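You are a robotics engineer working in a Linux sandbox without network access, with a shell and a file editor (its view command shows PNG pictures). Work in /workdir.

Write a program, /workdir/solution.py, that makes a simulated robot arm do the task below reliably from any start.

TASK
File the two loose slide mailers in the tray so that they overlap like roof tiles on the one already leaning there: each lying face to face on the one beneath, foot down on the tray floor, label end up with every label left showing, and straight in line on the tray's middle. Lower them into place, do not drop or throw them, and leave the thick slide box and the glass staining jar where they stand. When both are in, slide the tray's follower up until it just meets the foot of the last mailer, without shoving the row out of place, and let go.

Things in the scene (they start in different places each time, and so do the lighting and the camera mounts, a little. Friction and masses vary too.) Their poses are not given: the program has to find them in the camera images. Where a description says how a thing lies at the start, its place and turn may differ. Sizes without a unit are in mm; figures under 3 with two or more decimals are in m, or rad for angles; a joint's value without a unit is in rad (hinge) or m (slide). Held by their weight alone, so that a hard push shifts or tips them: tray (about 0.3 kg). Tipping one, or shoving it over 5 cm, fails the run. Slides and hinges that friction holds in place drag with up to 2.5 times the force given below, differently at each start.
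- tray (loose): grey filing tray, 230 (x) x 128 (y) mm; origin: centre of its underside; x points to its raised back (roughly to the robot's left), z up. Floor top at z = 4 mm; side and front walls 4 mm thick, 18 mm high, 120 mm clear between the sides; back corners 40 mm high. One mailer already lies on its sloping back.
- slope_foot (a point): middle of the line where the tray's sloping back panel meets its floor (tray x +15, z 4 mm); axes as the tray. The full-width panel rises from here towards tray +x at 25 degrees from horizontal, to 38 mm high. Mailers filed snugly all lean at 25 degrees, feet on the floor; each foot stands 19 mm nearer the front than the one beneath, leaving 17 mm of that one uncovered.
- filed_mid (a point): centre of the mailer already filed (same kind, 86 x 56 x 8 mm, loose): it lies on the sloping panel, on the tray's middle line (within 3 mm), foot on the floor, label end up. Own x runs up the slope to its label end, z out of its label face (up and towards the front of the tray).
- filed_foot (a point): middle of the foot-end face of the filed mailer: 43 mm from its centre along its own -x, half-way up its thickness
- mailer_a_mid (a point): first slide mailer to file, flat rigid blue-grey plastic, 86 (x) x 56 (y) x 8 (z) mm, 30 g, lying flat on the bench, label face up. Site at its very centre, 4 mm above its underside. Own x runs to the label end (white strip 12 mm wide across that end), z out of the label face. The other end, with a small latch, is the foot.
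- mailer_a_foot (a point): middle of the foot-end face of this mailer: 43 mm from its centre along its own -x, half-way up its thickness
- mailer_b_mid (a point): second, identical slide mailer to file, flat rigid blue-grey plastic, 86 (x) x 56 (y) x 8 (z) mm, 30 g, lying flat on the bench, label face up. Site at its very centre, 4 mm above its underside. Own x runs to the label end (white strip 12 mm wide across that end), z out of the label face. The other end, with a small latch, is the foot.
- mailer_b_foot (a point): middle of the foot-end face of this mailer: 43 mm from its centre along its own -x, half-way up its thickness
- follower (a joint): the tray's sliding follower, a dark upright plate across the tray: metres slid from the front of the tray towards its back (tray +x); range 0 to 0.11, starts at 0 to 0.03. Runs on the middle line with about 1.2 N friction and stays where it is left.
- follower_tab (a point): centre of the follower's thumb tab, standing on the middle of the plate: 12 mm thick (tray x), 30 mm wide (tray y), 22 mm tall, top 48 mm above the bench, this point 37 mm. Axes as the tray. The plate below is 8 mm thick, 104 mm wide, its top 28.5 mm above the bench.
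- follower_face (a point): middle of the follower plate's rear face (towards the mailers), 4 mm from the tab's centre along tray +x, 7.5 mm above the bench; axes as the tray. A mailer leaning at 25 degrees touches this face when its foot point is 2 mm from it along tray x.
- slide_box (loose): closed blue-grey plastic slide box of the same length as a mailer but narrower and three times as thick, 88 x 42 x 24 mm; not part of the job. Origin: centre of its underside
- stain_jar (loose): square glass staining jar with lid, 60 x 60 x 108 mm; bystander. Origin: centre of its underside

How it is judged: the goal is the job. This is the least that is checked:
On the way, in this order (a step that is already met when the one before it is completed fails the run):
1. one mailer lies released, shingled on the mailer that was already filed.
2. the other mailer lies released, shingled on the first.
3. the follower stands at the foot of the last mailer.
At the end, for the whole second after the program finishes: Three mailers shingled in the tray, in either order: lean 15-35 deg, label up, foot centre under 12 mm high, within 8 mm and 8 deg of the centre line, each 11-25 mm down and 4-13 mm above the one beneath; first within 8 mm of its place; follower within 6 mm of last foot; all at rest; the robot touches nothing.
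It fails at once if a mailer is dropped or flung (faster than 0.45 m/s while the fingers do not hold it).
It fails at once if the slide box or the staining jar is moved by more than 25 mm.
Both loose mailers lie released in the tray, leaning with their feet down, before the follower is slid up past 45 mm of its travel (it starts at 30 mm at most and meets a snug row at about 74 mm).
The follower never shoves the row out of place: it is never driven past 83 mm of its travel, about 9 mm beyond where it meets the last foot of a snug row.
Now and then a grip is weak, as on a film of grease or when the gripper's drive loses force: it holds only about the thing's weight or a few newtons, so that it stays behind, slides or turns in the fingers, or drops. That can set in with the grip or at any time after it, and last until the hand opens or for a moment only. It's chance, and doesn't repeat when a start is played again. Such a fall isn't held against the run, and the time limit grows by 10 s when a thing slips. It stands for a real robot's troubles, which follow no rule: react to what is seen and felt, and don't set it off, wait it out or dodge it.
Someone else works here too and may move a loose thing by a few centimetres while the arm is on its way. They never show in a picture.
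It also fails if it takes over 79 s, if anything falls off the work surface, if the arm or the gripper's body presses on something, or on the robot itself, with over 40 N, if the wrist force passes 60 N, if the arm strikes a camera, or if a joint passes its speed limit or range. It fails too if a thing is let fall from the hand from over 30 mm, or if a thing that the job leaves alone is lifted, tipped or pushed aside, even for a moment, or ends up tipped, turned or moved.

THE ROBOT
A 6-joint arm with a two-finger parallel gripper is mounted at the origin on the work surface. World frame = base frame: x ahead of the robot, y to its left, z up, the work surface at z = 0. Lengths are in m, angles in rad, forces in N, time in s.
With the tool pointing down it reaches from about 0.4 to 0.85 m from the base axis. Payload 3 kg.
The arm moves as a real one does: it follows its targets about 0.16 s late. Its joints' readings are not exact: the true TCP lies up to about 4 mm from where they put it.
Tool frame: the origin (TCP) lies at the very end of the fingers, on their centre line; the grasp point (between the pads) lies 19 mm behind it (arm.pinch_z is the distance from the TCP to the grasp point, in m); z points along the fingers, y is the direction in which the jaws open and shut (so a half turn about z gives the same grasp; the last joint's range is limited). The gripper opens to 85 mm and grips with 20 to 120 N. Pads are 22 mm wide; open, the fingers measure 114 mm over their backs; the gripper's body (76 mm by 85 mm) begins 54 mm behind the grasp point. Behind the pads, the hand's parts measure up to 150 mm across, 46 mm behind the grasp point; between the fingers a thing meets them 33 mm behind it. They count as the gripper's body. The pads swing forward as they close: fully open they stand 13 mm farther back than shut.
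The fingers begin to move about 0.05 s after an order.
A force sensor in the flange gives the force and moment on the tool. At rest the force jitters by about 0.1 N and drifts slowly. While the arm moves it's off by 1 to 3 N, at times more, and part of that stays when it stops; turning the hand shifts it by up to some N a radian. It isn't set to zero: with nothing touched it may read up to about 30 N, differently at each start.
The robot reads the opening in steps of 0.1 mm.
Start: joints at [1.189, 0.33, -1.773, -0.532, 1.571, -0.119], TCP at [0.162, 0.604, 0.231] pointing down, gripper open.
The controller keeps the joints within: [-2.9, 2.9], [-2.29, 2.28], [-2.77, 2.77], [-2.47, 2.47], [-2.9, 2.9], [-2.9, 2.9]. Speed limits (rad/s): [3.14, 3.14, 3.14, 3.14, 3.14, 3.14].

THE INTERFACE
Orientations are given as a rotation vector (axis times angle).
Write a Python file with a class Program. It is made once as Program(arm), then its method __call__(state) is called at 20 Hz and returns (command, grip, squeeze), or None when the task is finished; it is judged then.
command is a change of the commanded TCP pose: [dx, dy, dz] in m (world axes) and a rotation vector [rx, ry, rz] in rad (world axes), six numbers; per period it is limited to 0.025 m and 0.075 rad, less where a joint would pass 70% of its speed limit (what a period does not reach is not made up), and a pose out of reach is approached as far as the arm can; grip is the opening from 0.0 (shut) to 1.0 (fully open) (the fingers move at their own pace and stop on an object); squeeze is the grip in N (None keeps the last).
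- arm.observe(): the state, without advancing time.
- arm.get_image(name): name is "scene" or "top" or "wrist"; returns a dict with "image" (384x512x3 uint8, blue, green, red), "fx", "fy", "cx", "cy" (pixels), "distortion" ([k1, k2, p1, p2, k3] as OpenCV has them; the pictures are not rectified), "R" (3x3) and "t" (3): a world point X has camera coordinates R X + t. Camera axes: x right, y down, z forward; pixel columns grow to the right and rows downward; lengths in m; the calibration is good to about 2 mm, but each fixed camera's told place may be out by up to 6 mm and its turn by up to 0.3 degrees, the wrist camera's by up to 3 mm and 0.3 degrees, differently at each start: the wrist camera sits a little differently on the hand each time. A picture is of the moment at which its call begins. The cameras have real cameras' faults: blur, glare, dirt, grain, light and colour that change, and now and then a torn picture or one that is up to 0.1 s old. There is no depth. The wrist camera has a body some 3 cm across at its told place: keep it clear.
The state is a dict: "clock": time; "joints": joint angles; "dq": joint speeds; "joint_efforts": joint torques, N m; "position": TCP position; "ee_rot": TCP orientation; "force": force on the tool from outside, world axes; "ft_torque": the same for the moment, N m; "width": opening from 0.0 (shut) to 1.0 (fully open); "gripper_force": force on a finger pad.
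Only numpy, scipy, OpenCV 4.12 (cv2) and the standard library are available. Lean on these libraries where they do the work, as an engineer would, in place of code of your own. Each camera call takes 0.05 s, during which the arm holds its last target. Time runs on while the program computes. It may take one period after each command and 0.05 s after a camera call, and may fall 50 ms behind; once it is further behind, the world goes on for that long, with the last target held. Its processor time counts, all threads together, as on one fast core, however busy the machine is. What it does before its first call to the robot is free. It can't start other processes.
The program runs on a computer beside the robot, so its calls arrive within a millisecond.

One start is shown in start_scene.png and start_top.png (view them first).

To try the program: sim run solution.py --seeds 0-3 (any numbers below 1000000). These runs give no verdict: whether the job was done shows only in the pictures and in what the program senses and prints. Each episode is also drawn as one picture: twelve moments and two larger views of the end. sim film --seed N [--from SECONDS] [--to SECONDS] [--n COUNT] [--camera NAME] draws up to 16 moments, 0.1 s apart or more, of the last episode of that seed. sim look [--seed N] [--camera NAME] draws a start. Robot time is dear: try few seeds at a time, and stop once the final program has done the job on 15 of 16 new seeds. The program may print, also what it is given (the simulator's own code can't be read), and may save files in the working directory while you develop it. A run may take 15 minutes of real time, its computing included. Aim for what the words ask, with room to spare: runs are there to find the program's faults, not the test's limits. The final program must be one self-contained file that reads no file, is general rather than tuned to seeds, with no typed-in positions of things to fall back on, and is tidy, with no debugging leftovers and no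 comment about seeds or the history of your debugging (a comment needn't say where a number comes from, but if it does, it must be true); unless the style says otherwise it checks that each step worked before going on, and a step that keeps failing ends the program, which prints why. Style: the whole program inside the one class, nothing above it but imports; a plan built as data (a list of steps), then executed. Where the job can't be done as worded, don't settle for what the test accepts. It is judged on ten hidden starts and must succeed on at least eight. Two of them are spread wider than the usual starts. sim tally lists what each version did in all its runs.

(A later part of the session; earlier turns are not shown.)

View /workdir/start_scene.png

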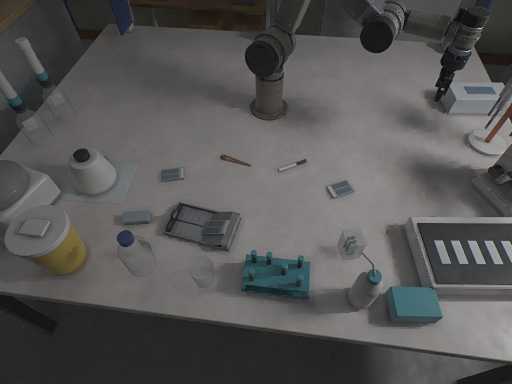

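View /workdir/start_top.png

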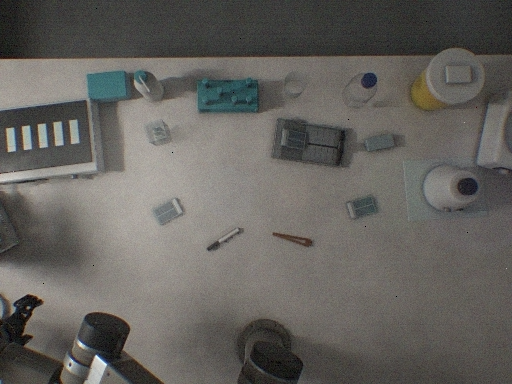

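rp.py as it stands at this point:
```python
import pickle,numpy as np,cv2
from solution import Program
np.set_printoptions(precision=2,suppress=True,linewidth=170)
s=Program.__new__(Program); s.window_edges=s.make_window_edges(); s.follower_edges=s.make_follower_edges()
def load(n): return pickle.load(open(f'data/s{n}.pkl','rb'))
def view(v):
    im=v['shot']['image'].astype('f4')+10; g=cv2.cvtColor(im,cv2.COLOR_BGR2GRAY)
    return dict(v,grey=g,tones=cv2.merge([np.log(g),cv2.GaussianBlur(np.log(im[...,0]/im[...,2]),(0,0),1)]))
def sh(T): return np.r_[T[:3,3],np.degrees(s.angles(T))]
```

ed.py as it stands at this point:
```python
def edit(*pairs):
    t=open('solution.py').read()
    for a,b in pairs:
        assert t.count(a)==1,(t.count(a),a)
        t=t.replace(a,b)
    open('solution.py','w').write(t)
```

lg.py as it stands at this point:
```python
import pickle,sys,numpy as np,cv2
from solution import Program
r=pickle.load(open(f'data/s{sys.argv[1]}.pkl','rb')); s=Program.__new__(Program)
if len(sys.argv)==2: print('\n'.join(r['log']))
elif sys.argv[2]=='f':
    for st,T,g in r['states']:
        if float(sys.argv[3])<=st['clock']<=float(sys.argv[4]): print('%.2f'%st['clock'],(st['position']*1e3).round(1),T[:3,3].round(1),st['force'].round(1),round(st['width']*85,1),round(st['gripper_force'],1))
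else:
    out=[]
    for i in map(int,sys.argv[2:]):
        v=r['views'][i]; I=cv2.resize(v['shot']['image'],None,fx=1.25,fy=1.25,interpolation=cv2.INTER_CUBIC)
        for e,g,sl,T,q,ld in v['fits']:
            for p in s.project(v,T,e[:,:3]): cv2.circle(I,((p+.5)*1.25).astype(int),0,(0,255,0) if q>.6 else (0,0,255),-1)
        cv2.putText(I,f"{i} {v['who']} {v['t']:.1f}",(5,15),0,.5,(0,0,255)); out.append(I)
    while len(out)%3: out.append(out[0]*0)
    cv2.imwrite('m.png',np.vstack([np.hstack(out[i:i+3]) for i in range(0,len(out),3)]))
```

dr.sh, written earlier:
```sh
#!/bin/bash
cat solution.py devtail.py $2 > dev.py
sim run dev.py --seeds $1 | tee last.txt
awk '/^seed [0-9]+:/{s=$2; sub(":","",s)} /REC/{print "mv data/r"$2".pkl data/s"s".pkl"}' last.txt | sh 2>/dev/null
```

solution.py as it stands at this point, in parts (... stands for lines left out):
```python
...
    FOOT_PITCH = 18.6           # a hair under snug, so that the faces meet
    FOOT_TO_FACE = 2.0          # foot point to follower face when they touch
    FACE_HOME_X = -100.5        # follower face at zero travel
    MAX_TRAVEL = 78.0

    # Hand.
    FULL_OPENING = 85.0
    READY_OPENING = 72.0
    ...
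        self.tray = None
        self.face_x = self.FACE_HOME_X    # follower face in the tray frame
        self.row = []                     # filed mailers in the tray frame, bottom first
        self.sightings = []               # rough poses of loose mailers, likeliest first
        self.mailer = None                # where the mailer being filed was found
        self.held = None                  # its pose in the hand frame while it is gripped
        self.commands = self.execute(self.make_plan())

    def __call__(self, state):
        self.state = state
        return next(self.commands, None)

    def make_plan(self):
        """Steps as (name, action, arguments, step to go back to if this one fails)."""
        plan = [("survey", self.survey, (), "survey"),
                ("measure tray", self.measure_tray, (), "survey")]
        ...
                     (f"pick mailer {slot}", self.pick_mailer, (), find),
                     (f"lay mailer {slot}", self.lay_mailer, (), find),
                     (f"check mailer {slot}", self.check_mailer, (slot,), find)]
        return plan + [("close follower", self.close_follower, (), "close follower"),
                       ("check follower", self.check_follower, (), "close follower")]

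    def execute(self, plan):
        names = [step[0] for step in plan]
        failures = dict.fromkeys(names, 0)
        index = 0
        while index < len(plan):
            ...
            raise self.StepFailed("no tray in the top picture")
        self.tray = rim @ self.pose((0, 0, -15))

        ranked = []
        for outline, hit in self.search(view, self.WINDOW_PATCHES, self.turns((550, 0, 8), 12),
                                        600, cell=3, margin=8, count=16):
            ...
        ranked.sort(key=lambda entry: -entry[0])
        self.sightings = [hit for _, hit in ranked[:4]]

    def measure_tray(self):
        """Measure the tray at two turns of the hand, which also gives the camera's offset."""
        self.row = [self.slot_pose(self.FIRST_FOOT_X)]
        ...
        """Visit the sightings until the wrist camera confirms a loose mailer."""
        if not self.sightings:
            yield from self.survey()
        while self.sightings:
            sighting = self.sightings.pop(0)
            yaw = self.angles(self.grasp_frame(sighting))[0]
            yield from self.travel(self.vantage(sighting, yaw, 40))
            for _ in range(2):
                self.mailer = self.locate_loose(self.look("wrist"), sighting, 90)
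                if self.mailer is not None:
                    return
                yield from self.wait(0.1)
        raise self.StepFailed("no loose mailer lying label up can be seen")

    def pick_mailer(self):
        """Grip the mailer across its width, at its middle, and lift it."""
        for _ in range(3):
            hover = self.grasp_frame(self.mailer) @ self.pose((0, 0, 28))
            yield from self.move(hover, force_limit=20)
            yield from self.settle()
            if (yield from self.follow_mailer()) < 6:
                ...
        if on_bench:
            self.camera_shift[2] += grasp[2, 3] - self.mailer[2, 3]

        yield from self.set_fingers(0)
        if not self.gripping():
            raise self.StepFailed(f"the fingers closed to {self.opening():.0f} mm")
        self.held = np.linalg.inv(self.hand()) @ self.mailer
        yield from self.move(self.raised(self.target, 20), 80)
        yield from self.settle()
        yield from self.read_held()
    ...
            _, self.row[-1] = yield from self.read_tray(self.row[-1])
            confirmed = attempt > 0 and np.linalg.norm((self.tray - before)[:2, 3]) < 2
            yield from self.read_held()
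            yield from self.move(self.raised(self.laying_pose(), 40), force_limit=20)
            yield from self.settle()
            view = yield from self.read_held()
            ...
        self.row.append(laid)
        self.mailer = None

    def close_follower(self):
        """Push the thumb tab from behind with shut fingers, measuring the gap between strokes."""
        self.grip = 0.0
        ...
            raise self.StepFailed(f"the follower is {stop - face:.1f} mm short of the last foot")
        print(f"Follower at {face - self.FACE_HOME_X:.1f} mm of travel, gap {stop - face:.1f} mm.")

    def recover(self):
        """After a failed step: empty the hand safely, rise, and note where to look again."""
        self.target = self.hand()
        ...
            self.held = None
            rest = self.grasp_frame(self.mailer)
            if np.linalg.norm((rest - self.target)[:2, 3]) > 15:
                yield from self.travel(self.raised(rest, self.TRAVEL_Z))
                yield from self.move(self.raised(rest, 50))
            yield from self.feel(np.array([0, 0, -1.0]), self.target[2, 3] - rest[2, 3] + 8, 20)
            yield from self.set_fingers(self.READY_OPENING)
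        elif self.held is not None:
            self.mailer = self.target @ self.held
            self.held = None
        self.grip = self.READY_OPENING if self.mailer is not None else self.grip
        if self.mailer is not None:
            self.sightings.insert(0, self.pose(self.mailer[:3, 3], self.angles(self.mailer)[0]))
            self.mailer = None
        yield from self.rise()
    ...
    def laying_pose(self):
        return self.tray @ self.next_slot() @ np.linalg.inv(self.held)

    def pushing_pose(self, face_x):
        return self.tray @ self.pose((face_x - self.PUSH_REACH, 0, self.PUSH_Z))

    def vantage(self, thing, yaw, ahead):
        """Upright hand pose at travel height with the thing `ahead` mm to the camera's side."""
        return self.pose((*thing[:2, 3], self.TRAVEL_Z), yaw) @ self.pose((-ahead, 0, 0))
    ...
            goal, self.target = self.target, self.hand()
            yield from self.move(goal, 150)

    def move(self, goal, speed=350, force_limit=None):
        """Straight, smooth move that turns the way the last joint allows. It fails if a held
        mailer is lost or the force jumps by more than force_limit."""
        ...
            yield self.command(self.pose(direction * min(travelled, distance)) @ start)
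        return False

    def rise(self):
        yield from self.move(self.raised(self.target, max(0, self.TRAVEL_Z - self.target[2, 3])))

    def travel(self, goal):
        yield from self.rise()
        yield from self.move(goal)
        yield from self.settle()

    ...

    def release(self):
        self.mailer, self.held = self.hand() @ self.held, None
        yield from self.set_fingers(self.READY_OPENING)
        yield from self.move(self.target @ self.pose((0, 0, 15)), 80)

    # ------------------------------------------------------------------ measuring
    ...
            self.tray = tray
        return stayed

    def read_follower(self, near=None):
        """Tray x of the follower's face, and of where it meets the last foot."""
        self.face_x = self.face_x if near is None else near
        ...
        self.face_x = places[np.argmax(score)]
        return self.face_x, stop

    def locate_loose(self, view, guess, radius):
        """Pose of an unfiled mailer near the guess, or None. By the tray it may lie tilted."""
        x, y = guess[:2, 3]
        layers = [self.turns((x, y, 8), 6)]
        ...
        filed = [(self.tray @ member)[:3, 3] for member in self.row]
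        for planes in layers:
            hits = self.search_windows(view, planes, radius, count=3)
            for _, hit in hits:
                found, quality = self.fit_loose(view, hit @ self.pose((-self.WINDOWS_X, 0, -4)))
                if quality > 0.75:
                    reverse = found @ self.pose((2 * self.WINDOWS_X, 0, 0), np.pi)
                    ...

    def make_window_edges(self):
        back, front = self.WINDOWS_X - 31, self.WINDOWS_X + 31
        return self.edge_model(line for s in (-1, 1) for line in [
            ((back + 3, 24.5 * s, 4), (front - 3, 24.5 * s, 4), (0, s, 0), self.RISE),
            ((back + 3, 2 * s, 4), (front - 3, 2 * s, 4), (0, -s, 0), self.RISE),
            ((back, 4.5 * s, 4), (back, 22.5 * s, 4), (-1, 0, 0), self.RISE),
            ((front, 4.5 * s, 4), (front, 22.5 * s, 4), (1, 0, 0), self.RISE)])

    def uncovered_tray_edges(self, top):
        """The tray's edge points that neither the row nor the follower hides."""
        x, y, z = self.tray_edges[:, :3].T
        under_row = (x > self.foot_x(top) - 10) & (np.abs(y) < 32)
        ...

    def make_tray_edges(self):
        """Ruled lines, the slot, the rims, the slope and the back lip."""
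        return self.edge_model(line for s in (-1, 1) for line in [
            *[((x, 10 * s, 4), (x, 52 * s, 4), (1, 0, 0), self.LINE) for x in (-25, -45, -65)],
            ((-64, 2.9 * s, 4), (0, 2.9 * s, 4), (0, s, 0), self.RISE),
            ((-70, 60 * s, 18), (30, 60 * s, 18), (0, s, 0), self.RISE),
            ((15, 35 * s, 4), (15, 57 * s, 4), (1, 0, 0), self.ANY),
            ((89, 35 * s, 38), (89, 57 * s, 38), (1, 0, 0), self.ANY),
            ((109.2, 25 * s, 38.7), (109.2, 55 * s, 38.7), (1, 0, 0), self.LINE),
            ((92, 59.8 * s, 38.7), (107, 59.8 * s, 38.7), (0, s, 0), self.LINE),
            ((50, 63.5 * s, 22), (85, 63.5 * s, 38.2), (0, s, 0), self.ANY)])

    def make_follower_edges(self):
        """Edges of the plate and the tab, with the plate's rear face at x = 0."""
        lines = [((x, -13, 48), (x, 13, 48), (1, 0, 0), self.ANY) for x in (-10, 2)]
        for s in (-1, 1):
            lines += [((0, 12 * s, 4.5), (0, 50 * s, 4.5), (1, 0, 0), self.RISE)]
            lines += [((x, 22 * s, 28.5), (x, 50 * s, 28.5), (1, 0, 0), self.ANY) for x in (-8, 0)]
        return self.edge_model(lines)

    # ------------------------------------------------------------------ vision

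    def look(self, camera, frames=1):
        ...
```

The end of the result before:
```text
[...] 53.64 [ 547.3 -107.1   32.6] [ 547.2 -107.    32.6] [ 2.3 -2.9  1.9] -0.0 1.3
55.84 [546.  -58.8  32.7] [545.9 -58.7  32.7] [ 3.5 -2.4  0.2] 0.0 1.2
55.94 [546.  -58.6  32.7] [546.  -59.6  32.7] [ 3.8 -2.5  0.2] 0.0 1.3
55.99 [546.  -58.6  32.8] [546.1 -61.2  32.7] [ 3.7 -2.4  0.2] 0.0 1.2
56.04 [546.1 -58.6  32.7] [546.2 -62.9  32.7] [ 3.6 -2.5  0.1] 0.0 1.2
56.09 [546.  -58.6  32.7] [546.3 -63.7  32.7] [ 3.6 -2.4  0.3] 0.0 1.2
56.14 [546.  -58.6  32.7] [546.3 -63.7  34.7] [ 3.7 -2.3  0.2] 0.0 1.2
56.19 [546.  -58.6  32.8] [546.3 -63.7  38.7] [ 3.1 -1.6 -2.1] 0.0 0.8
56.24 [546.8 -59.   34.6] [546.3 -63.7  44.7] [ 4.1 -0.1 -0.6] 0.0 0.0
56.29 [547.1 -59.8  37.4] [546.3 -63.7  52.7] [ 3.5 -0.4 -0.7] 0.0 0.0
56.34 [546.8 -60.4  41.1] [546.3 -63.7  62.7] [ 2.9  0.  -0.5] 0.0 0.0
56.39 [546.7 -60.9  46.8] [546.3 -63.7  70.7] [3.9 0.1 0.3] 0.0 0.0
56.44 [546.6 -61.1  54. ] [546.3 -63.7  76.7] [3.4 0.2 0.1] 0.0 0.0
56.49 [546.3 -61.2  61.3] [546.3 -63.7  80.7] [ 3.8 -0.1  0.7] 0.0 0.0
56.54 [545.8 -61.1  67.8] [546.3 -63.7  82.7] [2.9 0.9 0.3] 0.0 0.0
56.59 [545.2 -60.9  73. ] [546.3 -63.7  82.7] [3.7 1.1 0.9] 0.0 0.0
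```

```bash
cd /workdir; cat > t5.py <<'E'
from rp import *
import sys
def E(x,z,y0,y1,k,d=1): return s.edge_model([((x,y0*a,z),(x,y1*a,z),(1,0,0),k) for a in(-1,1)])
G=dict(base=E(0,4.5,32,50,0),prear=E(0,28.5,32,50,0),pfront=E(-8,28.5,22,50,0),trear=E(2,48,2,13,0),tfront=E(-10,48,4,13,0))
out=[]
for n,i,f in [(1,19,-87.7),(1,20,-87.7),(1,21,-57.3),(1,24,-30.8),(3,19,-95),(3,20,-95),(3,36,-56.3),(3,41,-41.4),(3,45,-32.3),(6,27,-90),(6,28,-90),(7,19,-75),(7,20,-75),(7,23,-35.8),(7,27,-32.2)]:
    v=view(load(n)['views'][i]); T=v['fol'][1]; o=np.arange(f-3.5,f+3.5,.125); l=[]
    for k,e in G.items():
        R=s.edge_response(v,T,e,o).mean(0); j=np.abs(R).argmax(); l.append('%s %+.1f (%+.2f)'%(k,o[j]-f,R[j]))
    print(n,i,*l)
    c=s.project(v,T,np.array([f-4,0,28])).astype(int); I=cv2.resize(v['shot']['image'][c[1]-35:c[1]+35,c[0]-78:c[0]+78],None,fx=4,fy=4,interpolation=cv2.INTER_CUBIC); I=cv2.convertScaleAbs(I,alpha=110/I.mean())
    for e in G.values():
        for p in s.project(v,T@s.pose((f,0,0)),e[:,:3]): cv2.circle(I,((p-c+[78.5,35.5])*4).astype(int),1,(0,0,255),-1)
    out.append(I)
cv2.imwrite('m.png',np.vstack([np.hstack(out[i:i+3]) for i in range(0,15,3)]))
E
python3 t5.py
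```

View /workdir/m.png

```text
1 19 base -0.4 (+0.29) prear -0.2 (-0.10) pfront +1.4 (-0.10) trear +2.4 (+0.08) tfront -2.1 (+0.07)
1 20 base -0.4 (+0.22) prear -0.8 (-0.07) pfront +0.6 (-0.20) trear +0.9 (+0.29) tfront -3.0 (-0.22)
1 21 base -0.6 (+0.24) prear -0.8 (-0.04) pfront +0.5 (-0.18) trear +1.1 (+0.26) tfront -2.2 (+0.10)
1 24 base -0.1 (+0.13) prear -0.7 (-0.05) pfront -0.4 (-0.21) trear +0.9 (+0.25) tfront +1.3 (-0.26)
3 19 base -0.2 (+0.24) prear +0.6 (-0.16) pfront -2.5 (-0.33) trear -2.8 (-0.05) tfront -1.1 (+0.19)
3 20 base -0.2 (+0.12) prear -1.1 (+0.14) pfront +0.9 (+0.13) trear -1.6 (+0.37) tfront +0.4 (-0.30)
3 36 base -0.9 (+0.20) prear -1.5 (+0.15) pfront -0.1 (-0.11) trear -1.8 (+0.28) tfront -0.2 (-0.12)
3 41 base -0.1 (+0.13) prear -0.9 (+0.14) pfront +0.1 (-0.08) trear +1.0 (+0.30) tfront +1.2 (-0.12)
3 45 base +0.2 (+0.10) prear -0.6 (+0.20) pfront +0.4 (-0.10) trear -1.5 (+0.30) tfront +1.2 (-0.12)
6 27 base -0.8 (+0.15) prear -0.1 (-0.03) pfront -2.4 (-0.07) trear +2.6 (+0.09) tfront -2.5 (-0.05)
6 28 base -0.4 (+0.09) prear +0.2 (+0.08) pfront -0.1 (+0.05) trear +1.4 (+0.11) tfront -1.5 (-0.23)
7 19 base -0.6 (+0.18) prear +0.1 (-0.09) pfront -0.1 (-0.05) trear +1.6 (+0.20) tfront +0.1 (+0.03)
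7 20 base -0.4 (+0.11) prear -1.2 (+0.10) pfront +0.0 (-0.12) trear +0.9 (+0.25) tfront +0.9 (-0.08)
7 23 base -0.4 (+0.18) prear -1.2 (+0.09) pfront +0.4 (-0.07) trear +1.9 (+0.25) tfront +1.4 (-0.07)
7 27 base +0.0 (+0.08) prear -0.5 (+0.13) pfront +0.2 (-0.09) trear +1.1 (+0.24) tfront +1.1 (-0.13)
```

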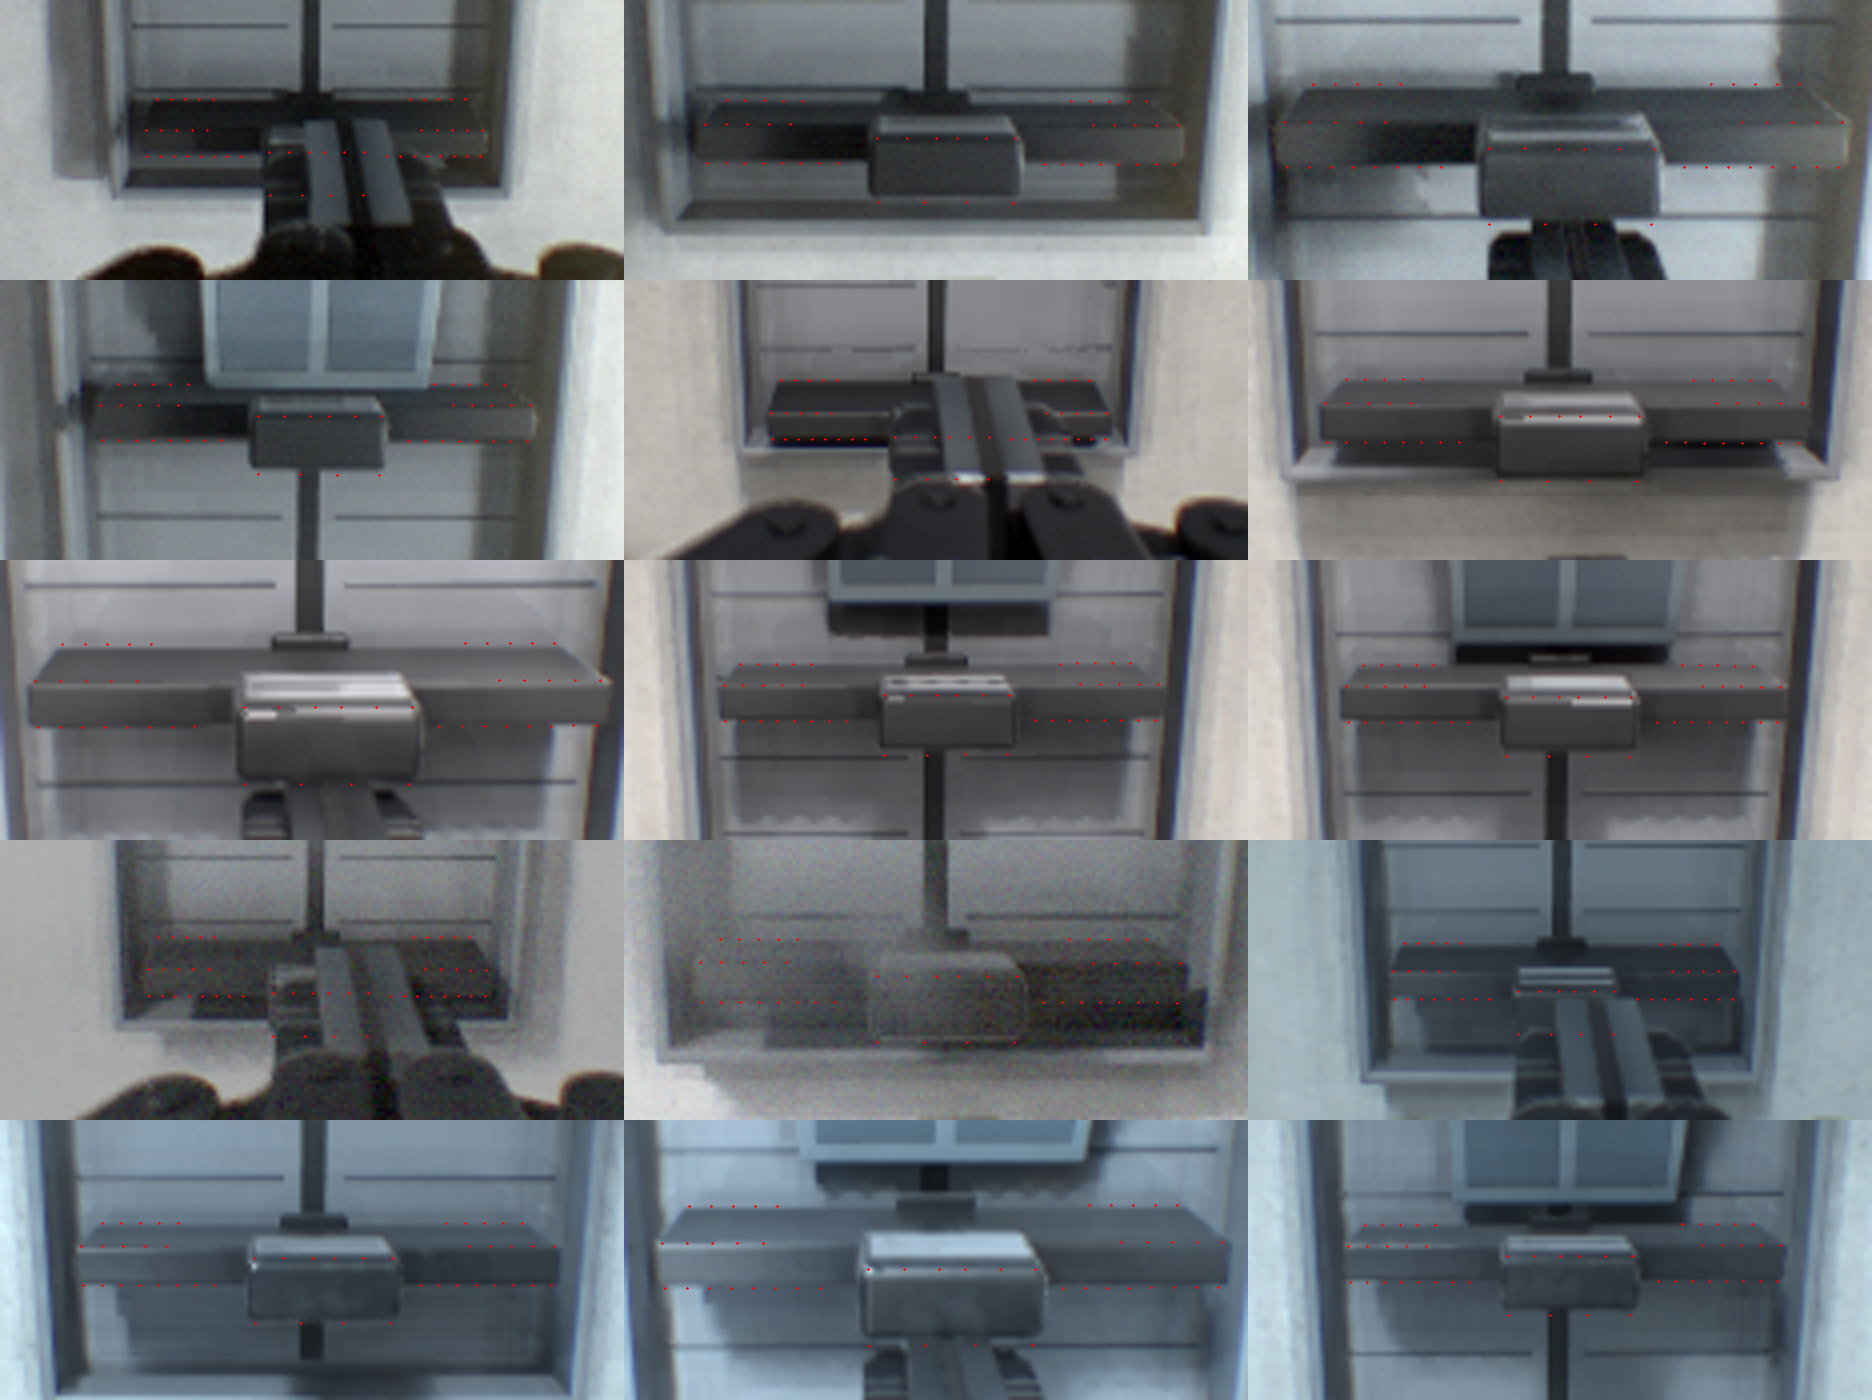

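```bash
cd /workdir; cat >> ed.py <<'E'
def between(a,b):
    t=open('solution.py').read(); i=t.index(a); return t[i:t.index(b,i)]
E
python3 - <<'E'
from ed import *
edit((between('    def close_follower(','    def recover('),'''    def pinch_follower(self):
        """Pinch the thumb tab across its width."""
        self.grip = self.TAB_WIDTH + 20
        yaw = self.angles(self.tray)[0]
        yield from self.travel(self.vantage(self.tray, yaw, 80))
        yield from self.read_follower()
        yield from self.move(self.raised(self.tab_pose(), 40))
        yield from self.settle()
        if self.face_x > -65:             # farther out, the row is not in the picture
            yield from self.read_follower()
        yield from self.move(self.tab_pose(), 70, force_limit=8)
        yield from self.settle()
        yield from self.set_fingers(0)
        if abs(self.opening() - self.TAB_WIDTH) > 4:
            raise self.StepFailed(f"the fingers closed to {self.opening():.0f} mm, not on the tab")

    def slide_follower(self):
        """Slide the follower up in strokes, measuring what is left after each, and let go."""
        free = self.state["force"][2] if self.free_force is None else self.free_force
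        for _ in range(5):
            gap = self.follower_gap()
            if gap < 0.8:
                break
            stroke = gap if gap < 10 else min(gap - 6, 36)
            before = self.tray
            yield from self.slide_pressing(self.tray[:3, 0], stroke, free)
            self.face_x += stroke
            yield from self.read_follower()
            if np.linalg.norm((self.tray - before)[:2, 3]) > 10:
                raise self.StepFailed("the tray is dragged along with the follower")
        yield from self.set_fingers(self.TAB_WIDTH + 20)

    def check_follower(self):
        """Lift the hand clear and check that the follower stands at the last foot."""
        yield from self.move(self.raised(self.target, 30))
        yield from self.move(self.target @ self.pose((-20, 0, 25)))
        yield from self.settle()
        yield from self.read_follower()
        gap = self.follower_gap()
        if gap > 2:
            raise self.StepFailed(f"the follower is {gap:.1f} mm short of the last foot")
        print(f"Follower at {self.face_x - self.FACE_HOME_X:.1f} mm of travel, gap {gap:.1f} mm.")

'''.replace('''        free = self.state["force"][2] if self.free_force is None else self.free_force
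''','').replace('stroke, free)','stroke)').replace('''        yield from self.set_fingers(0)
''','''        self.free_force = self.state["force"][2]
        yield from self.set_fingers(0)
''').replace('''        if self.face_x > -65:             # farther out, the row is not in the picture
            yield from self.read_follower()
''','').replace('self.tab_pose(), 40))','self.tab_pose(), 22))')),
(between('        return plan + [("close','\n\n    def execute'),'''        return plan + [("pinch follower", self.pinch_follower, (), "pinch follower"),
                       ("slide follower", self.slide_follower, (), "pinch follower"),
                       ("check follower", self.check_follower, (), "pinch follower")]'''),
(between('    PUSH_Z =','\n\n    # Coarse'),'''    PRESS = 12.0                # N down on the follower, so that the tray stays while it slides'''),
("    MAX_TRAVEL = 78.0\n","    MAX_TRAVEL = 78.0\n    TAB_WIDTH = 30.0\n"),
("        self.commands =","        self.free_force = 0.0             # vertical force reading just before the tab is pinched\n        self.commands ="),
(between('    def pushing_pose','    def vantage'),'''    def tab_pose(self):
        """Hand pose with the pads beside the thumb tab and the fingertips just above the plate."""
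        return self.tray @ self.pose((self.face_x - 8, 0, 33))

    def follower_gap(self):
        """How far the follower still has to go to meet the last foot."""
        meeting = self.foot_x(self.row[-1]) - self.FOOT_TO_FACE
        return min(meeting, self.FACE_HOME_X + self.MAX_TRAVEL) - self.face_x

'''),
('    def rise(self):\n'+between('        yield from self.move(self.raised(self.target, max(0','        yield from self.move(goal)'),'''    def slide_pressing(self, direction, distance):
        """Slide along direction while pressing down; the hand advances only while it presses."""
        rest = 0.0
        for _ in range(round(6 / self.PERIOD)):
            force = self.state["force"][2] - self.free_force
            sink = np.clip(0.012 * (self.PRESS - force), -0.4, 0.15)
            advance = min(distance, 30 * self.PERIOD) if force > 0.4 * self.PRESS else 0.0
            distance -= advance
            yield self.command(self.pose(direction * advance - [0, 0, sink]) @ self.target)
            rest += self.PERIOD * (distance == 0)
            if rest > 0.4:
                return
        raise self.StepFailed("the hand cannot keep its pressure on the follower")

    def rise(self, height=TRAVEL_Z):
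        if self.target[2, 3] < height - 1:
            yield from self.move(self.raised(self.target, height - self.target[2, 3]), force_limit=None)

    def travel(self, goal):
        yield from self.rise(goal[2, 3])
'''),
("speed=350, force_limit=None","speed=350, force_limit=15"),
("self.move(hover, force_limit=20)","self.move(hover)"),
("self.laying_pose(), 40), force_limit=20)","self.laying_pose(), 40))"),
("self.move(self.raised(self.target, 20), 80)","self.move(self.raised(self.target, 20), 80, force_limit=None)"),
("self.move(self.target @ self.pose((0, 0, 15)), 80)","self.move(self.target @ self.pose((0, 0, 15)), 80, force_limit=None)"),
("self.move(self.raised(self.target, 30))","self.move(self.raised(self.target, 30), force_limit=None)"),
("                yield from self.travel(self.raised(rest, self.TRAVEL_Z))","                yield from self.travel(self.raised(rest, self.TRAVEL_Z - rest[2, 3]))"),
('''            yield from self.set_fingers(self.READY_OPENING)
        elif''','''        elif'''),
('''        self.grip = self.READY_OPENING if self.mailer is not None else self.grip
''','''        yield from self.set_fingers(self.READY_OPENING)
'''),
(between('    def read_follower(','    def locate_loose'),'''    def read_follower(self):
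        """Measure the tray, the last mailer and the follower in one picture."""
        view, self.row[-1] = yield from self.read_tray(self.row[-1])
        self.face_x = self.locate_follower(view)

    def locate_follower(self, view):
        """Tray x of the follower's face: roughly by all its edges, then by its base edge."""
        unruled = dict(view, grey=cv2.morphologyEx(view["grey"], cv2.MORPH_CLOSE, np.ones((3, 3))))
        places = np.arange(self.FACE_HOME_X - 2, self.foot_x(self.row[-1]) + 1)
        edges = np.tile(self.follower_edges, (len(places), 1, 1))
        edges[..., 0] += places[:, None]
        offsets = np.arange(-3.5, 3.51, 0.25)
        response = self.edge_response(unruled, self.tray, edges.reshape(-1, 10), offsets)
        response = np.tanh(response / 0.1).reshape(*edges.shape[:2], -1)
        base = response[:, self.follower_edges[:, 9] == self.RISE].mean(axis=1)
        close = np.abs(offsets) <= 0.75
        score = response[..., close].max(axis=2).mean(axis=1) + 0.3 * base[:, close].max(axis=1)
        self.dbg = places, score
        best = np.argmax(score)
        return places[best] + offsets[np.argmax(base[best] * (np.abs(offsets) <= 1.5))]

'''),
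(between('        lines = [((x, -13, 48)','    # ------------------------------------------------------------------ vision'),'''        return self.edge_model(line for s in (-1, 1) for line in [
            ((0, 31 * s, 5), (0, 50 * s, 5), (1, 0, 0), self.RISE),
            *[((x, 31 * s, 28.5), (x, 50 * s, 28.5), (1, 0, 0), self.ANY) for x in (-8, 0)],
            *[((x, 4 * s, 47.5), (x, 12 * s, 47.5), (1, 0, 0), self.ANY) for x in (-9.5, 2.5)],
            ((-8.5, 15 * s, 47.5), (2, 15 * s, 47.5), (0, s, 0), self.ANY),
            ((-6, 52 * s, 28.5), (-2, 52 * s, 28.5), (0, s, 0), self.ANY)])

'''),
(between('        ranked = []','    def measure_tray'),'''        self.sightings = []
        for outline, hit in self.search(view, self.WINDOW_PATCHES, self.turns((550, 0, 8), 12),
                                        600, cell=3, margin=8, count=16):
            if 330 < np.hypot(*hit[:2, 3]) < 880 and not self.over_tray(hit):
                pattern, hit = self.search_windows(view, self.turns(hit[:3, 3], 6), 12)[0]
                score = (outline + 2 * pattern) / 3
                if score > 0.62:
                    self.sightings.append((score, hit))
        self.sightings.sort(key=lambda entry: -entry[0])

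'''),
("# rough poses of loose mailers, likeliest first","# (score, rough pose) of loose mailers, likeliest first"),
(between('        while self.sightings:','        raise self.StepFailed("no loose'),'''        while self.sightings:
            score, sighting = self.sightings[0]
            yaw = self.angles(self.grasp_frame(sighting))[0]
            headroom = 0 if score > 0.75 else 90      # a doubtful sighting may be something tall
            yield from self.travel(self.raised(self.vantage(sighting, yaw, 45), headroom))
            for _ in range(3):
                self.mailer = self.locate_loose(self.look("wrist"), sighting, 80)
                if self.mailer is not None:
                    apart = [np.linalg.norm((self.mailer - at)[:2, 3]) for _, at in self.sightings]
                    del self.sightings[np.argmin(apart)]
                    return
                yield from self.wait(0.1)
            del self.sightings[0]
'''),
("self.sightings.insert(0, self.pose(self.mailer[:3, 3], self.angles(self.mailer)[0]))","self.sightings.insert(0, (1, self.pose(self.mailer[:3, 3], self.angles(self.mailer)[0])))"),
("            for _, hit in hits:\n","            for _, hit in sorted(hits, key=lambda entry: np.linalg.norm((entry[1] - guess)[:2, 3])):\n"),
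('Pose of an unfiled mailer near the guess, or None. By the tray it may lie tilted.','The unfiled mailer nearest the guess, or None. By the tray it may lie tilted.'),
)
E
python3 - <<'E'
from rp import *
import time
for n,i,f in [(1,20,-87.7),(1,21,-57.3),(1,22,-36),(1,23,-31),(1,24,-30.8),(3,20,-95),(3,36,-56.3),(3,37,-44.7),(3,41,-41.4),(3,44,-32.3),(3,45,-32.3),(6,28,-90),(7,20,-75),(7,22,-57.4),(7,23,-35.8),(7,26,-32.3),(7,27,-32.2)]:
    v=view(load(n)['views'][i]); s.tray=v['fol'][1]; s.row=v['row']; t=time.process_time(); x=s.locate_follower(v); p,sc=s.dbg
    print(n,i,f,x,'%.2f %.2f'%(sc.max(),sc[np.abs(p-x)>3].max()),'%.3f'%(time.process_time()-t))
E
sed -i '/self.dbg/d' solution.py
python3 - <<'E'
t=open('devtail.py').read()
a=t.index('    def read_follower'); b=t.index('    def feel')
t=t[:a]+'''    def read_follower(s):
        e=s.face_x; yield from super().read_follower(); s.L('  follower expected %.1f seen %.1f gap %.1f'%(e,s.face_x,s.follower_gap()),'finger %.1f'%((np.linalg.inv(s.tray)@s.hand())[0,3]+8),'tray',_sh(s.tray))
'''+t[b:]
open('devtail.py','w').write(t)
E
./dr.sh 3;  python3 lg.py 3 | sed -n '/STEP pinch/,$p'; python3 lg.py 3 f 40 60 | cut -c1-90
```

```text
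1 20 -87.7 -88.0 1.09 0.80 0.061
1 21 -57.3 -57.75 1.08 0.67 0.035
1 22 -36 -36.5 1.06 0.72 0.035
1 23 -31 -31.0 0.98 0.73 0.033
1 24 -30.8 -30.5 0.93 0.52 0.034
3 20 -95 -95.0 1.04 0.94 0.049
3 36 -56.3 -57.0 1.10 0.85 0.038
3 37 -44.7 -44.25 1.08 0.83 0.037
3 41 -41.4 -41.25 0.96 0.69 0.037
3 44 -32.3 -32.75 1.06 0.78 0.037
3 45 -32.3 -31.75 0.88 0.72 0.042
6 28 -90 -90.0 0.77 0.63 0.038
7 20 -75 -75.25 0.99 0.71 0.041
7 22 -57.4 -57.25 1.10 0.75 0.040
7 23 -35.8 -36.0 1.04 0.74 0.038
7 26 -32.3 -32.5 0.98 0.74 0.037
7 27 -32.2 -32.0 0.86 0.65 0.038
seed 3: ran (48.88 s, 0.53 s of it while the program computed)
  peaks (forces smoothed over 0.04 s; joint_speed as a share of its limit): {'wrist_N': 52.08, 'joint_speed': 0.48}; upsets: ['mailer_a was moved 25 mm at 2.3 s']
  printed:
    Mailer 1 leaves 17.0 mm uncovered, -0.9 mm and +0.0 deg off the middle line, leaning 25 deg.
    Mailer 2 leaves 16.2 mm uncovered, -1.0 mm and -0.1 deg off the middle line, leaning 26 deg.
    Follower at 76.5 mm of travel, gap -2.0 mm.
    Done: both mailers are filed and the follower is closed.
    REC 1799218760784 shift [ 0.7 -1.  -2.2]
seed 3 drawn, picture: /workdir/pics/film_13_3.png
1 run
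36.68 STEP pinch follower
39.78   v19 best_fit [544.8, -90.5, 24.9, 93.8, 26.3, 0.2] q1.00
39.78   v19 best_fit [544.7, -105.6, -0.5, 93.8, -0.0, 0.0] q1.00
39.78   follower expected -100.5 seen -95.2 gap 69.8 finger -70.6 tray [544.7, -105.6, -0.5, 93.8, -0.0, 0.0]
41.93 STEP slide follower
43.83   v20 best_fit [546.0, -88.7, 24.6, 94.1, 25.8, 0.4] q1.00
43.83   v20 best_fit [546.0, -103.7, -1.3, 94.1, -0.0, 0.0] q1.00
43.83   follower expected -59.2 seen -63.0 gap 37.2 finger -63.2 tray [546.0, -103.7, -1.3, 94.1, -0.0, 0.0]
45.33   v21 best_fit [546.4, -88.6, 24.6, 94.0, 25.3, 0.5] q1.00
45.33   v21 best_fit [546.4, -103.6, -1.0, 94.1, -0.0, 0.0] q0.97
45.33   follower expected -31.8 seen -32.0 gap 6.1 finger -32.1 tray [546.4, -103.6, -1.0, 94.1, -0.0, 0.0]
46.03   v22 best_fit [546.5, -88.5, 24.6, 94.1, 25.3, 0.2] q1.00
46.03   v22 best_fit [546.4, -103.5, -1.0, 94.1, -0.0, 0.0] q0.98
46.03   follower expected -25.9 seen -26.0 gap 0.1 finger -26.1 tray [546.4, -103.5, -1.0, 94.1, -0.0, 0.0]
46.43 STEP check follower
47.53   v23 best_fit [546.1, -88.9, 24.7, 94.1, 25.3, 0.2] q1.00
47.53   v23 best_fit [546.0, -103.7, -0.8, 94.1, -0.0, 0.0] q0.99
47.53   follower expected -26.0 seen -24.0 gap -2.0 finger -42.4 tray [546.0, -103.7, -0.8, 94.1, -0.0, 0.0]
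40.03 [ 548.7 -185.6  120.2] [ 550.5 -191.5  105.4] [3.1 0.5 0.7] 50.0 0.0
40.08 [ 549.5 -187.3  116.8] [ 550.7 -194.8   95.6] [3.9 0.6 0.4] 50.0 0.0
40.13 [ 550.5 -189.5  111.8] [ 550.9 -198.8   83.9] [ 3.3 -0.2  0.9] 50.0 0.0
40.18 [ 551.1 -192.2  104.5] [ 551.1 -202.1   74.1] [3.5 0.1 1.1] 50.0 0.0
40.23 [ 551.4 -195.4   95.5] [ 551.3 -204.7   66.2] [3.3 1.3 0.4] 50.0 0.0
40.28 [ 551.3 -198.4   85.9] [ 551.4 -206.7   60.3] [3.3 0.9 0.3] 50.0 0.0
40.33 [ 550.9 -201.    76.7] [ 551.5 -208.    56.4] [ 4.5 -0.4 -0.3] 50.0 0.0
40.38 [ 550.3 -203.2   68.8] [ 551.5 -208.6   54.5] [ 3.1 -0.  -0.6] 50.0 0.0
40.43 [ 549.7 -204.7   62.4] [ 551.5 -208.6   54.5] [ 2.8  0.2 -1.2] 50.0 0.0
40.48 [ 549.8 -206.2   58.5] [ 551.5 -208.6   54.5] [ 3.8 -0.2 -0.7] 50.0 0.0
40.53 [ 550.2 -207.2   56.5] [ 551.5 -208.6   54.5] [ 3.  -0.2  0.2] 50.0 0.0
40.58 [ 550.6 -207.7   55.6] [ 551.5 -208.6   54.5] [ 3.4 -0.1 -0. ] 50.0 0.0
40.63 [ 550.8 -208.1   55.1] [ 551.5 -208.6   54.5] [3.3 0.3 0.5] 50.0 0.0
40.68 [ 551.  -208.3   55. ] [ 551.5 -208.6   54.5] [3.1 0.2 0.6] 50.0 0.0
40.73 [ 551.2 -208.4   55. ] [ 551.5 -208.6   54.5] [3.1 0.2 0.4] 50.0 0.0
40.78 [ 551.4 -208.3   54.9] [ 551.5 -208.6   54.5] [2.9 0.5 0.6] 50.0 0.0
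40.83 [ 551.5 -208.2   55. ] [ 551.5 -208.6   54.5] [3.  0.5 0.7] 50.0 0.0
40.88 [ 551.5 -208.3   55. ] [ 551.5 -208.6   52.9] [2.7 0.5 0.6] 50.0 0.0
40.93 [ 551.6 -208.3   54.8] [ 551.5 -208.6   49.7] [3.1 0.7 1. ] 50.0 0.0
40.98 [ 551.7 -208.3   54. ] [ 551.5 -208.6   46.6] [ 3.3 -0.2  1.2] 50.0 0.0
41.03 [ 551.7 -208.4   52.3] [ 551.5 -208.6   43.5] [3.6 0.2 0.9] 50.0 0.0
41.08 [ 551.8 -208.4   50. ] [ 551.5 -208.6   40.3] [3.1 0.5 0.6] 50.0 0.0
41.13 [ 551.7 -208.4   47.2] [ 551.5 -208.6   37.2] [ 3.5 -0.2  0.9] 50.0 0.0
41.18 [ 551.7 -208.4   44.2] [ 551.5 -208.6   34. ] [4.1 0.3 0.3] 50.0 0.0
41.23 [ 551.6 -208.3   41. ] [ 551.5 -208.6   32.5] [3.9 0.1 0.8] 50.0 0.0
41.28 [ 551.5 -208.2   38. ] [ 551.5 -208.6   32.5] [ 3.8 -0.1  0.5] 50.0 0.0
41.33 [ 551.3 -208.1   35.7] [ 551.5 -208.6   32.5] [4.  0.2 0.3] 50.0 0.0
41.38 [ 551.2 -208.1   34.2] [ 551.5 -208.6   32.5] [4.  0.1 0.1] 50.0 0.0
41.43 [ 551.2 -208.1   33.4] [ 551.5 -208.6   32.5] [ 3.9 -0.2 -0.2] 50.0 0.0
41.48 [ 551.3 -208.1   33.1] [ 551.5 -208.6   32.5] [ 3.7 -0.   0.2] 50.0 0.0
41.53 [ 551.7 -208.4   33.3] [ 551.5 -208.6   32.5] [3.3 0.4 0.1] 50.0 0.0
41.58 [ 551.8 -208.5   33.3] [ 551.5 -208.6   32.5] [3.7 0.2 0.3] 50.0 0.0
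41.63 [ 551.8 -208.5   33.2] [ 551.5 -208.6   32.5] [3.4 0.6 0.3] 50.0 0.0
41.68 [ 551.8 -208.4   33.2] [ 551.5 -208.6   32.5] [3.4 0.4 0.3] 44.2 0.0
41.73 [ 551.8 -208.4   33.2] [ 551.5 -208.6   32.5] [3.4 0.3 0.1] 36.8 0.0
41.78 [ 551.9 -208.5   33.3] [ 551.5 -208.6   32.5] [ 2.1 -0.4  6. ] 29.4 9.3
41.83 [ 551.9 -208.5   33.3] [ 551.5 -208.6   32.5] [-2.3  1.7  8. ] 28.9 32.0
41.88 [ 551.9 -208.5   33.4] [ 551.5 -208.6   32.5] [-2.1  1.9  7.9] 28.9 32.0
41.93 [ 551.9 -208.6   33.3] [ 551.5 -208.6   32.5] [-2.3  2.   8. ] 28.9 32.0
41.98 [ 551.9 -208.6   33.4] [ 551.4 -207.1   32.4] [-2.1  1.9  7.9] 28.9 32.0
42.03 [ 552.  -208.5   33.4] [ 551.3 -205.7   32.4] [-2.1  2.3  7.9] 28.9 32.0
42.08 [ 551.9 -208.5   33.4] [ 551.2 -204.2   32.3] [-2.2  1.9  7.9] 28.9 32.0
42.13 [ 552.1 -208.6   33.5] [ 551.1 -202.7   32.3] [ 3.1  1.5 -1.4] 28.9 31.0
42.18 [ 552.4 -208.8   33.8] [ 551.1 -202.7   32.1] [ 2.5  1.  -1.8] 28.9 31.0
42.23 [ 552.7 -208.9   34.2] [ 551.1 -202.7   32. ] [ 2.6  0.9 -2.3] 28.9 31.0
42.28 [ 552.5 -208.8   34.1] [ 551.1 -202.7   31.8] [ 2.5 -1.8 -1.5] 28.9 31.1
42.33 [ 552.1 -207.8   33.7] [ 551.1 -202.7   31.7] [ 3.7 -0.9 -1.8] 28.9 31.1
42.38 [ 551.9 -206.8   33.4] [ 551.1 -202.7   31.5] [ 3.4 -2.   2. ] 28.9 31.5
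42.43 [ 551.9 -206.2   33.4] [ 551.1 -202.7   31.4] [ 0.2 -2.3  6.5] 28.9 31.9
42.48 [ 551.9 -205.6   33.3] [ 551.  -201.2   31.3] [-2.5 -2.6 10.6] 28.9 32.4
42.53 [ 551.9 -205.2   33.3] [ 550.9 -199.7   31.3] [-4.4 -3.1 13.7] 28.9 32.6
42.58 [ 552.  -204.5   33.2] [ 550.8 -198.2   31.3] [-6.7 -3.  17.8] 28.9 33.1
42.63 [ 552.  -203.6   33.2] [ 550.7 -196.7   31.4] [-10.4  -3.2  23.7] 28.9 33.7
42.68 [ 552.  -202.6   33.1] [ 550.6 -195.2   31.5] [-14.   -3.4  31. ] 28.9 34.5
42.73 [ 552.  -201.4   33. ] [ 550.5 -193.7   31.7] [-17.1  -4.2  39. ] 28.9 35.3
42.78 [ 551.9 -200.4   32.9] [ 550.4 -192.2   32.1] [-18.2  -4.1  45.2] 28.9 35.9
42.83 [ 551.9 -199.2   32.9] [ 550.3 -190.7   32.5] [-19.9  -4.5  47.8] 28.9 36.3
42.88 [ 551.7 -197.7   32.9] [ 550.2 -189.2   32.9] [-16.4  -4.4  43.8] 28.9 35.9
42.93 [ 551.6 -196.1   33. ] [ 550.1 -187.7   33.2] [-13.2  -3.6  39.4] 28.9 35.3
42.98 [ 551.4 -194.4   33.1] [ 550.  -186.2   33.6] [-8.9 -4.1 34. ] 28.9 34.8
43.03 [ 551.2 -192.6   33.1] [ 549.9 -184.7   33.8] [-5.6 -3.8 28.6] 28.9 34.2
43.08 [ 551.1 -190.9   33.2] [ 549.8 -183.2   34. ] [-1.7 -2.6 23.9] 28.9 33.7
43.13 [ 550.9 -189.2   33.2] [ 549.7 -181.7   34.2] [ 1.5 -3.1 20.4] 28.9 33.3
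43.18 [ 550.8 -187.5   33.3] [ 549.6 -180.2   34.3] [ 4.1 -2.2 18. ] 28.9 33.0
43.23 [ 550.6 -185.8   33.2] [ 549.5 -178.7   34.3] [ 5.9 -2.8 15.1] 28.9 32.7
43.28 [ 550.5 -184.2   33.3] [ 549.4 -177.2   34.4] [ 7.3 -2.2 13.2] 28.9 32.5
43.33 [ 550.4 -182.6   33.3] [ 549.3 -175.7   34.4] [ 7.9 -2.7 11.2] 28.9 32.4
43.38 [ 550.3 -181.    33.3] [ 549.2 -174.2   34.4] [ 8.5 -2.8 10.2] 28.9 32.3
43.43 [ 550.2 -179.5   33.3] [ 549.1 -172.7   34.3] [ 9.4 -2.7  9.7] 28.9 32.3
43.48 [ 550.1 -178.    33.3] [ 549.1 -172.7   34.3] [ 9.6 -2.3  9.8] 28.9 32.2
43.53 [ 550.1 -176.6   33.3] [ 549.1 -172.7   34.3] [ 9.4 -1.6  9.7] 28.9 32.3
43.58 [ 550.  -175.7   33.3] [ 549.1 -172.7   34.2] [ 9.3 -2.2 10.6] 28.9 32.3
43.63 [ 550.  -175.2   33.3] [ 549.1 -172.7   34.2] [ 8.8 -2.6 10.6] 28.9 32.3
43.68 [ 550.  -175.    33.3] [ 549.1 -172.7   34.2] [ 8.3 -2.6 10.6] 28.9 32.4
43.73 [ 550.  -174.8   33.3] [ 549.1 -172.7   34.2] [ 8.1 -2.4 11.3] 28.9 32.4
43.78 [ 550.  -174.8   33.3] [ 549.1 -172.7   34.2] [ 8.  -2.5 11.1] 28.9 32.4
43.83 [ 549.9 -174.7   33.3] [ 549.1 -172.7   34.1] [ 7.9 -2.6 11.1] 28.9 32.4
43.93 [ 550.  -174.7   33.3] [ 549.  -171.2   34.1] [ 7.9 -2.4 11. ] 28.9 32.4
43.98 [ 550.  -174.6   33.3] [ 548.9 -169.7   34.1] [ 7.6 -2.6 12.3] 28.9 32.5
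44.03 [ 549.9 -174.    33.3] [ 548.8 -168.2   34.1] [ 6.3 -2.8 15.7] 28.9 32.9
44.08 [ 549.9 -173.    33.3] [ 548.7 -166.7   34.2] [ 7.3 -2.7 13. ] 28.9 32.6
44.13 [ 549.8 -171.8   33.3] [ 548.6 -165.2   34.2] [ 8.2 -2.5 11.7] 28.9 32.5
44.18 [ 549.7 -170.4   33.3] [ 548.5 -163.7   34.2] [ 9.  -2.6 11.2] 28.9 32.4
44.23 [ 549.6 -169.    33.3] [ 548.4 -162.2   34.1] [ 8.9 -2.4 11.2] 28.9 32.4
44.28 [ 549.5 -167.5   33.3] [ 548.3 -160.8   34.1] [ 9.8 -2.4 10.9] 28.9 32.4
44.33 [ 549.4 -166.    33.3] [ 548.2 -159.3   34.1] [10.  -2.2 11.3] 28.9 32.4
44.38 [ 549.4 -164.5   33.3] [ 548.1 -157.8   34.1] [ 9.9 -2.7 11.1] 28.9 32.4
44.43 [ 549.3 -163.    33.3] [ 548.  -156.3   34.1] [ 9.9 -2.7 11. ] 28.9 32.4
44.48 [ 549.2 -161.5   33.3] [ 547.8 -154.8   34.1] [10.2 -2.6 10.6] 28.9 32.4
44.53 [ 549.1 -160.    33.3] [ 547.7 -153.3   34.1] [ 9.8 -2.1 10.7] 28.9 32.4
44.58 [ 549.  -158.5   33.3] [ 547.6 -151.8   34. ] [ 9.8 -2.  10.7] 28.9 32.4
44.63 [ 548.9 -157.    33.3] [ 547.5 -150.3   34. ] [10.7 -2.1 10.8] 28.9 32.4
44.68 [ 548.8 -155.5   33.3] [ 547.4 -148.8   34. ] [10.4 -2.7 10.8] 28.9 32.4
44.73 [ 548.8 -154.    33.3] [ 547.3 -147.3   34. ] [10.6 -2.6 11.2] 28.9 32.4
44.78 [ 548.7 -152.6   33.3] [ 547.2 -145.8   34. ] [11.2 -2.1 11.4] 28.9 32.4
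44.83 [ 548.6 -151.1   33.3] [ 547.1 -144.3   34. ] [10.7 -2.5 11.3] 28.9 32.4
44.88 [ 548.5 -149.6   33.3] [ 547.  -142.8   33.9] [10.  -2.8 11.2] 28.9 32.4
44.93 [ 548.4 -148.1   33.3] [ 546.9 -141.6   33.9] [10.4 -2.6 11.4] 28.9 32.4
44.98 [ 548.3 -146.6   33.3] [ 546.9 -141.6   33.9] [10.6 -2.2 11.5] 28.9 32.4
45.03 [ 548.2 -145.4   33.3] [ 546.9 -141.6   33.9] [10.5 -1.6 11.5] 28.9 32.4
45.08 [ 548.2 -144.6   33.3] [ 546.9 -141.6   33.9] [10.5 -2.2 11.6] 28.9 32.4
45.13 [ 548.2 -144.1   33.3] [ 546.9 -141.6   33.9] [10.6 -2.3 11.1] 28.9 32.5
45.18 [ 548.2 -143.9   33.3] [ 546.9 -141.6   33.9] [10.6 -2.4 11.5] 28.9 32.5
45.23 [ 548.2 -143.7   33.3] [ 546.9 -141.6   33.9] [10.5 -2.5 11.7] 28.9 32.5
45.28 [ 548.1 -143.6   33.3] [ 546.9 -141.6   33.9] [10.4 -2.3 11.6] 28.9 32.5
45.33 [ 548.1 -143.7   33.3] [ 546.9 -141.6   33.9] [10.5 -2.2 11.7] 28.9 32.5
45.43 [ 548.1 -143.6   33.3] [ 546.8 -140.1   33.9] [10.3 -2.3 11.6] 28.9 32.5
45.48 [ 548.1 -143.4   33.3] [ 546.7 -138.6   33.8] [10.1 -2.6 13. ] 28.9 32.6
45.53 [ 548.1 -142.8   33.2] [ 546.6 -137.1   33.9] [ 8.7 -2.6 15.8] 28.9 32.9
45.58 [ 548.1 -141.9   33.3] [ 546.5 -135.6   33.9] [ 8.9 -2.8 13. ] 28.9 32.6
45.63 [ 548.  -140.6   33.3] [ 546.5 -135.6   33.9] [10.6 -2.3 12. ] 28.9 32.5
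45.68 [ 547.9 -139.4   33.3] [ 546.5 -135.6   33.9] [11.5 -2.2 11.5] 28.9 32.4
45.73 [ 547.8 -138.6   33.3] [ 546.5 -135.6   33.9] [11.2 -2.2 11.2] 28.9 32.4
45.78 [ 547.8 -138.1   33.3] [ 546.5 -135.6   33.9] [11.7 -2.  11. ] 28.9 32.4
45.83 [ 547.8 -137.9   33.3] [ 546.5 -135.6   33.9] [11.6 -1.8 11.1] 28.9 32.4
45.88 [ 547.8 -137.7   33.3] [ 546.5 -135.6   33.8] [11.7 -2.6 11.4] 28.9 32.4
45.93 [ 547.8 -137.7   33.3] [ 546.5 -135.6   33.8] [11.8 -2.7 11.1] 28.9 32.4
45.98 [ 547.8 -137.7   33.3] [ 546.5 -135.6   33.8] [12.  -2.7 10.9] 28.9 32.4
46.03 [ 547.8 -137.6   33.3] [ 546.5 -135.6   33.8] [11.8 -3.  10.8] 28.9 32.4
46.13 [ 547.8 -137.6   33.3] [ 546.5 -135.6   33.8] [11.6 -2.8 10.7] 28.9 32.4
46.18 [ 547.  -137.3   32.7] [ 546.5 -135.6   33.8] [3.6 0.5 0.1] 34.8 0.0
46.23 [ 546.5 -137.    32.3] [ 546.5 -135.6   33.8] [3.8 0.1 0.5] 42.1 0.0
46.28 [ 546.2 -136.6   32.1] [ 546.5 -135.6   33.8] [ 3.9  0.1 -0.2] 49.0 0.0
46.33 [ 546.3 -136.4   32.6] [ 546.5 -135.6   33.8] [3.6 0.5 0.2] 50.0 0.0
46.38 [ 546.4 -136.3   33.1] [ 546.5 -135.6   33.8] [3.9 0.6 0.2] 50.0 0.0
46.43 [ 546.7 -136.    33.6] [ 546.5 -135.6   33.8] [ 3.8 -0.3  0.4] 50.0 0.0
46.48 [ 546.9 -135.8   33.9] [ 546.5 -135.6   35.7] [4.1 0.  0. ] 50.0 0.0
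46.53 [ 547.  -135.8   34.6] [ 546.5 -135.6   39.4] [ 3.7  0.1 -0.5] 50.0 0.0
46.58 [ 547.4 -135.9   36.1] [ 546.5 -135.6   45.1] [ 3.5 -0.2 -0.3] 50.0 0.0
46.63 [ 547.2 -135.7   38.3] [ 546.5 -135.6   52.6] [ 2.9 -0.3 -0.3] 50.0 0.0
46.68 [ 547.  -135.6   42. ] [ 546.5 -135.6   58.2] [ 3.4  0.1 -1.4] 50.0 0.0
46.73 [ 547.  -135.6   47.1] [ 546.5 -135.6   61.9] [ 2.8  0.4 -0. ] 50.0 0.0
46.78 [ 547.1 -135.5   52.5] [ 546.5 -135.6   63.8] [3.2 0.5 0.5] 50.0 0.0
46.83 [ 547.  -135.5   57.1] [ 546.6 -136.8   65.4] [4.  0.3 0.3] 50.0 0.0
46.88 [ 546.7 -135.4   60.4] [ 546.7 -139.3   68.5] [ 3.6 -0.1  1.1] 50.0 0.0
46.93 [ 546.4 -135.2   62.9] [ 547.  -143.    73.2] [ 3.8 -0.   0.4] 50.0 0.0
46.98 [ 545.7 -135.    65.1] [ 547.3 -148.    79.4] [3.4 0.3 0.1] 50.0 0.0
47.03 [ 544.7 -135.4   67.6] [ 547.5 -151.8   84.1] [ 3.1  1.4 -0.7] 50.0 0.0
47.08 [ 544.8 -138.1   71.7] [ 547.7 -154.3   87.2] [ 3.6 -0.3  0.1] 50.0 0.0
47.13 [ 545.2 -141.4   76.3] [ 547.8 -155.5   88.8] [ 3.8 -0.2 -0.1] 50.0 0.0
47.18 [ 545.7 -144.6   80.4] [ 547.8 -155.5   88.8] [ 4.1 -0.3  0.8] 50.0 0.0
47.23 [ 546.3 -147.4   83.7] [ 547.8 -155.5   88.8] [3.4 0.  0.8] 50.0 0.0
47.28 [ 546.8 -149.6   85.9] [ 547.8 -155.5   88.8] [ 3.4 -0.3  0.3] 50.0 0.0
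47.33 [ 547.  -151.2   87.1] [ 547.8 -155.5   88.8] [ 3.1  0.  -0.1] 50.0 0.0
47.38 [ 547.2 -152.3   87.9] [ 547.8 -155.5   88.8] [3.1 0.4 0.2] 50.0 0.0
47.43 [ 547.3 -153.1   88.3] [ 547.8 -155.5   88.8] [ 3.4  0.8 -0.1] 50.0 0.0
47.48 [ 547.4 -153.7   88.6] [ 547.8 -155.5   88.8] [3.6 0.3 0.2] 50.0 0.0
47.53 [ 547.4 -154.1   88.7] [ 547.8 -155.5   88.8] [3.5 0.2 0. ] 50.0 0.0
```

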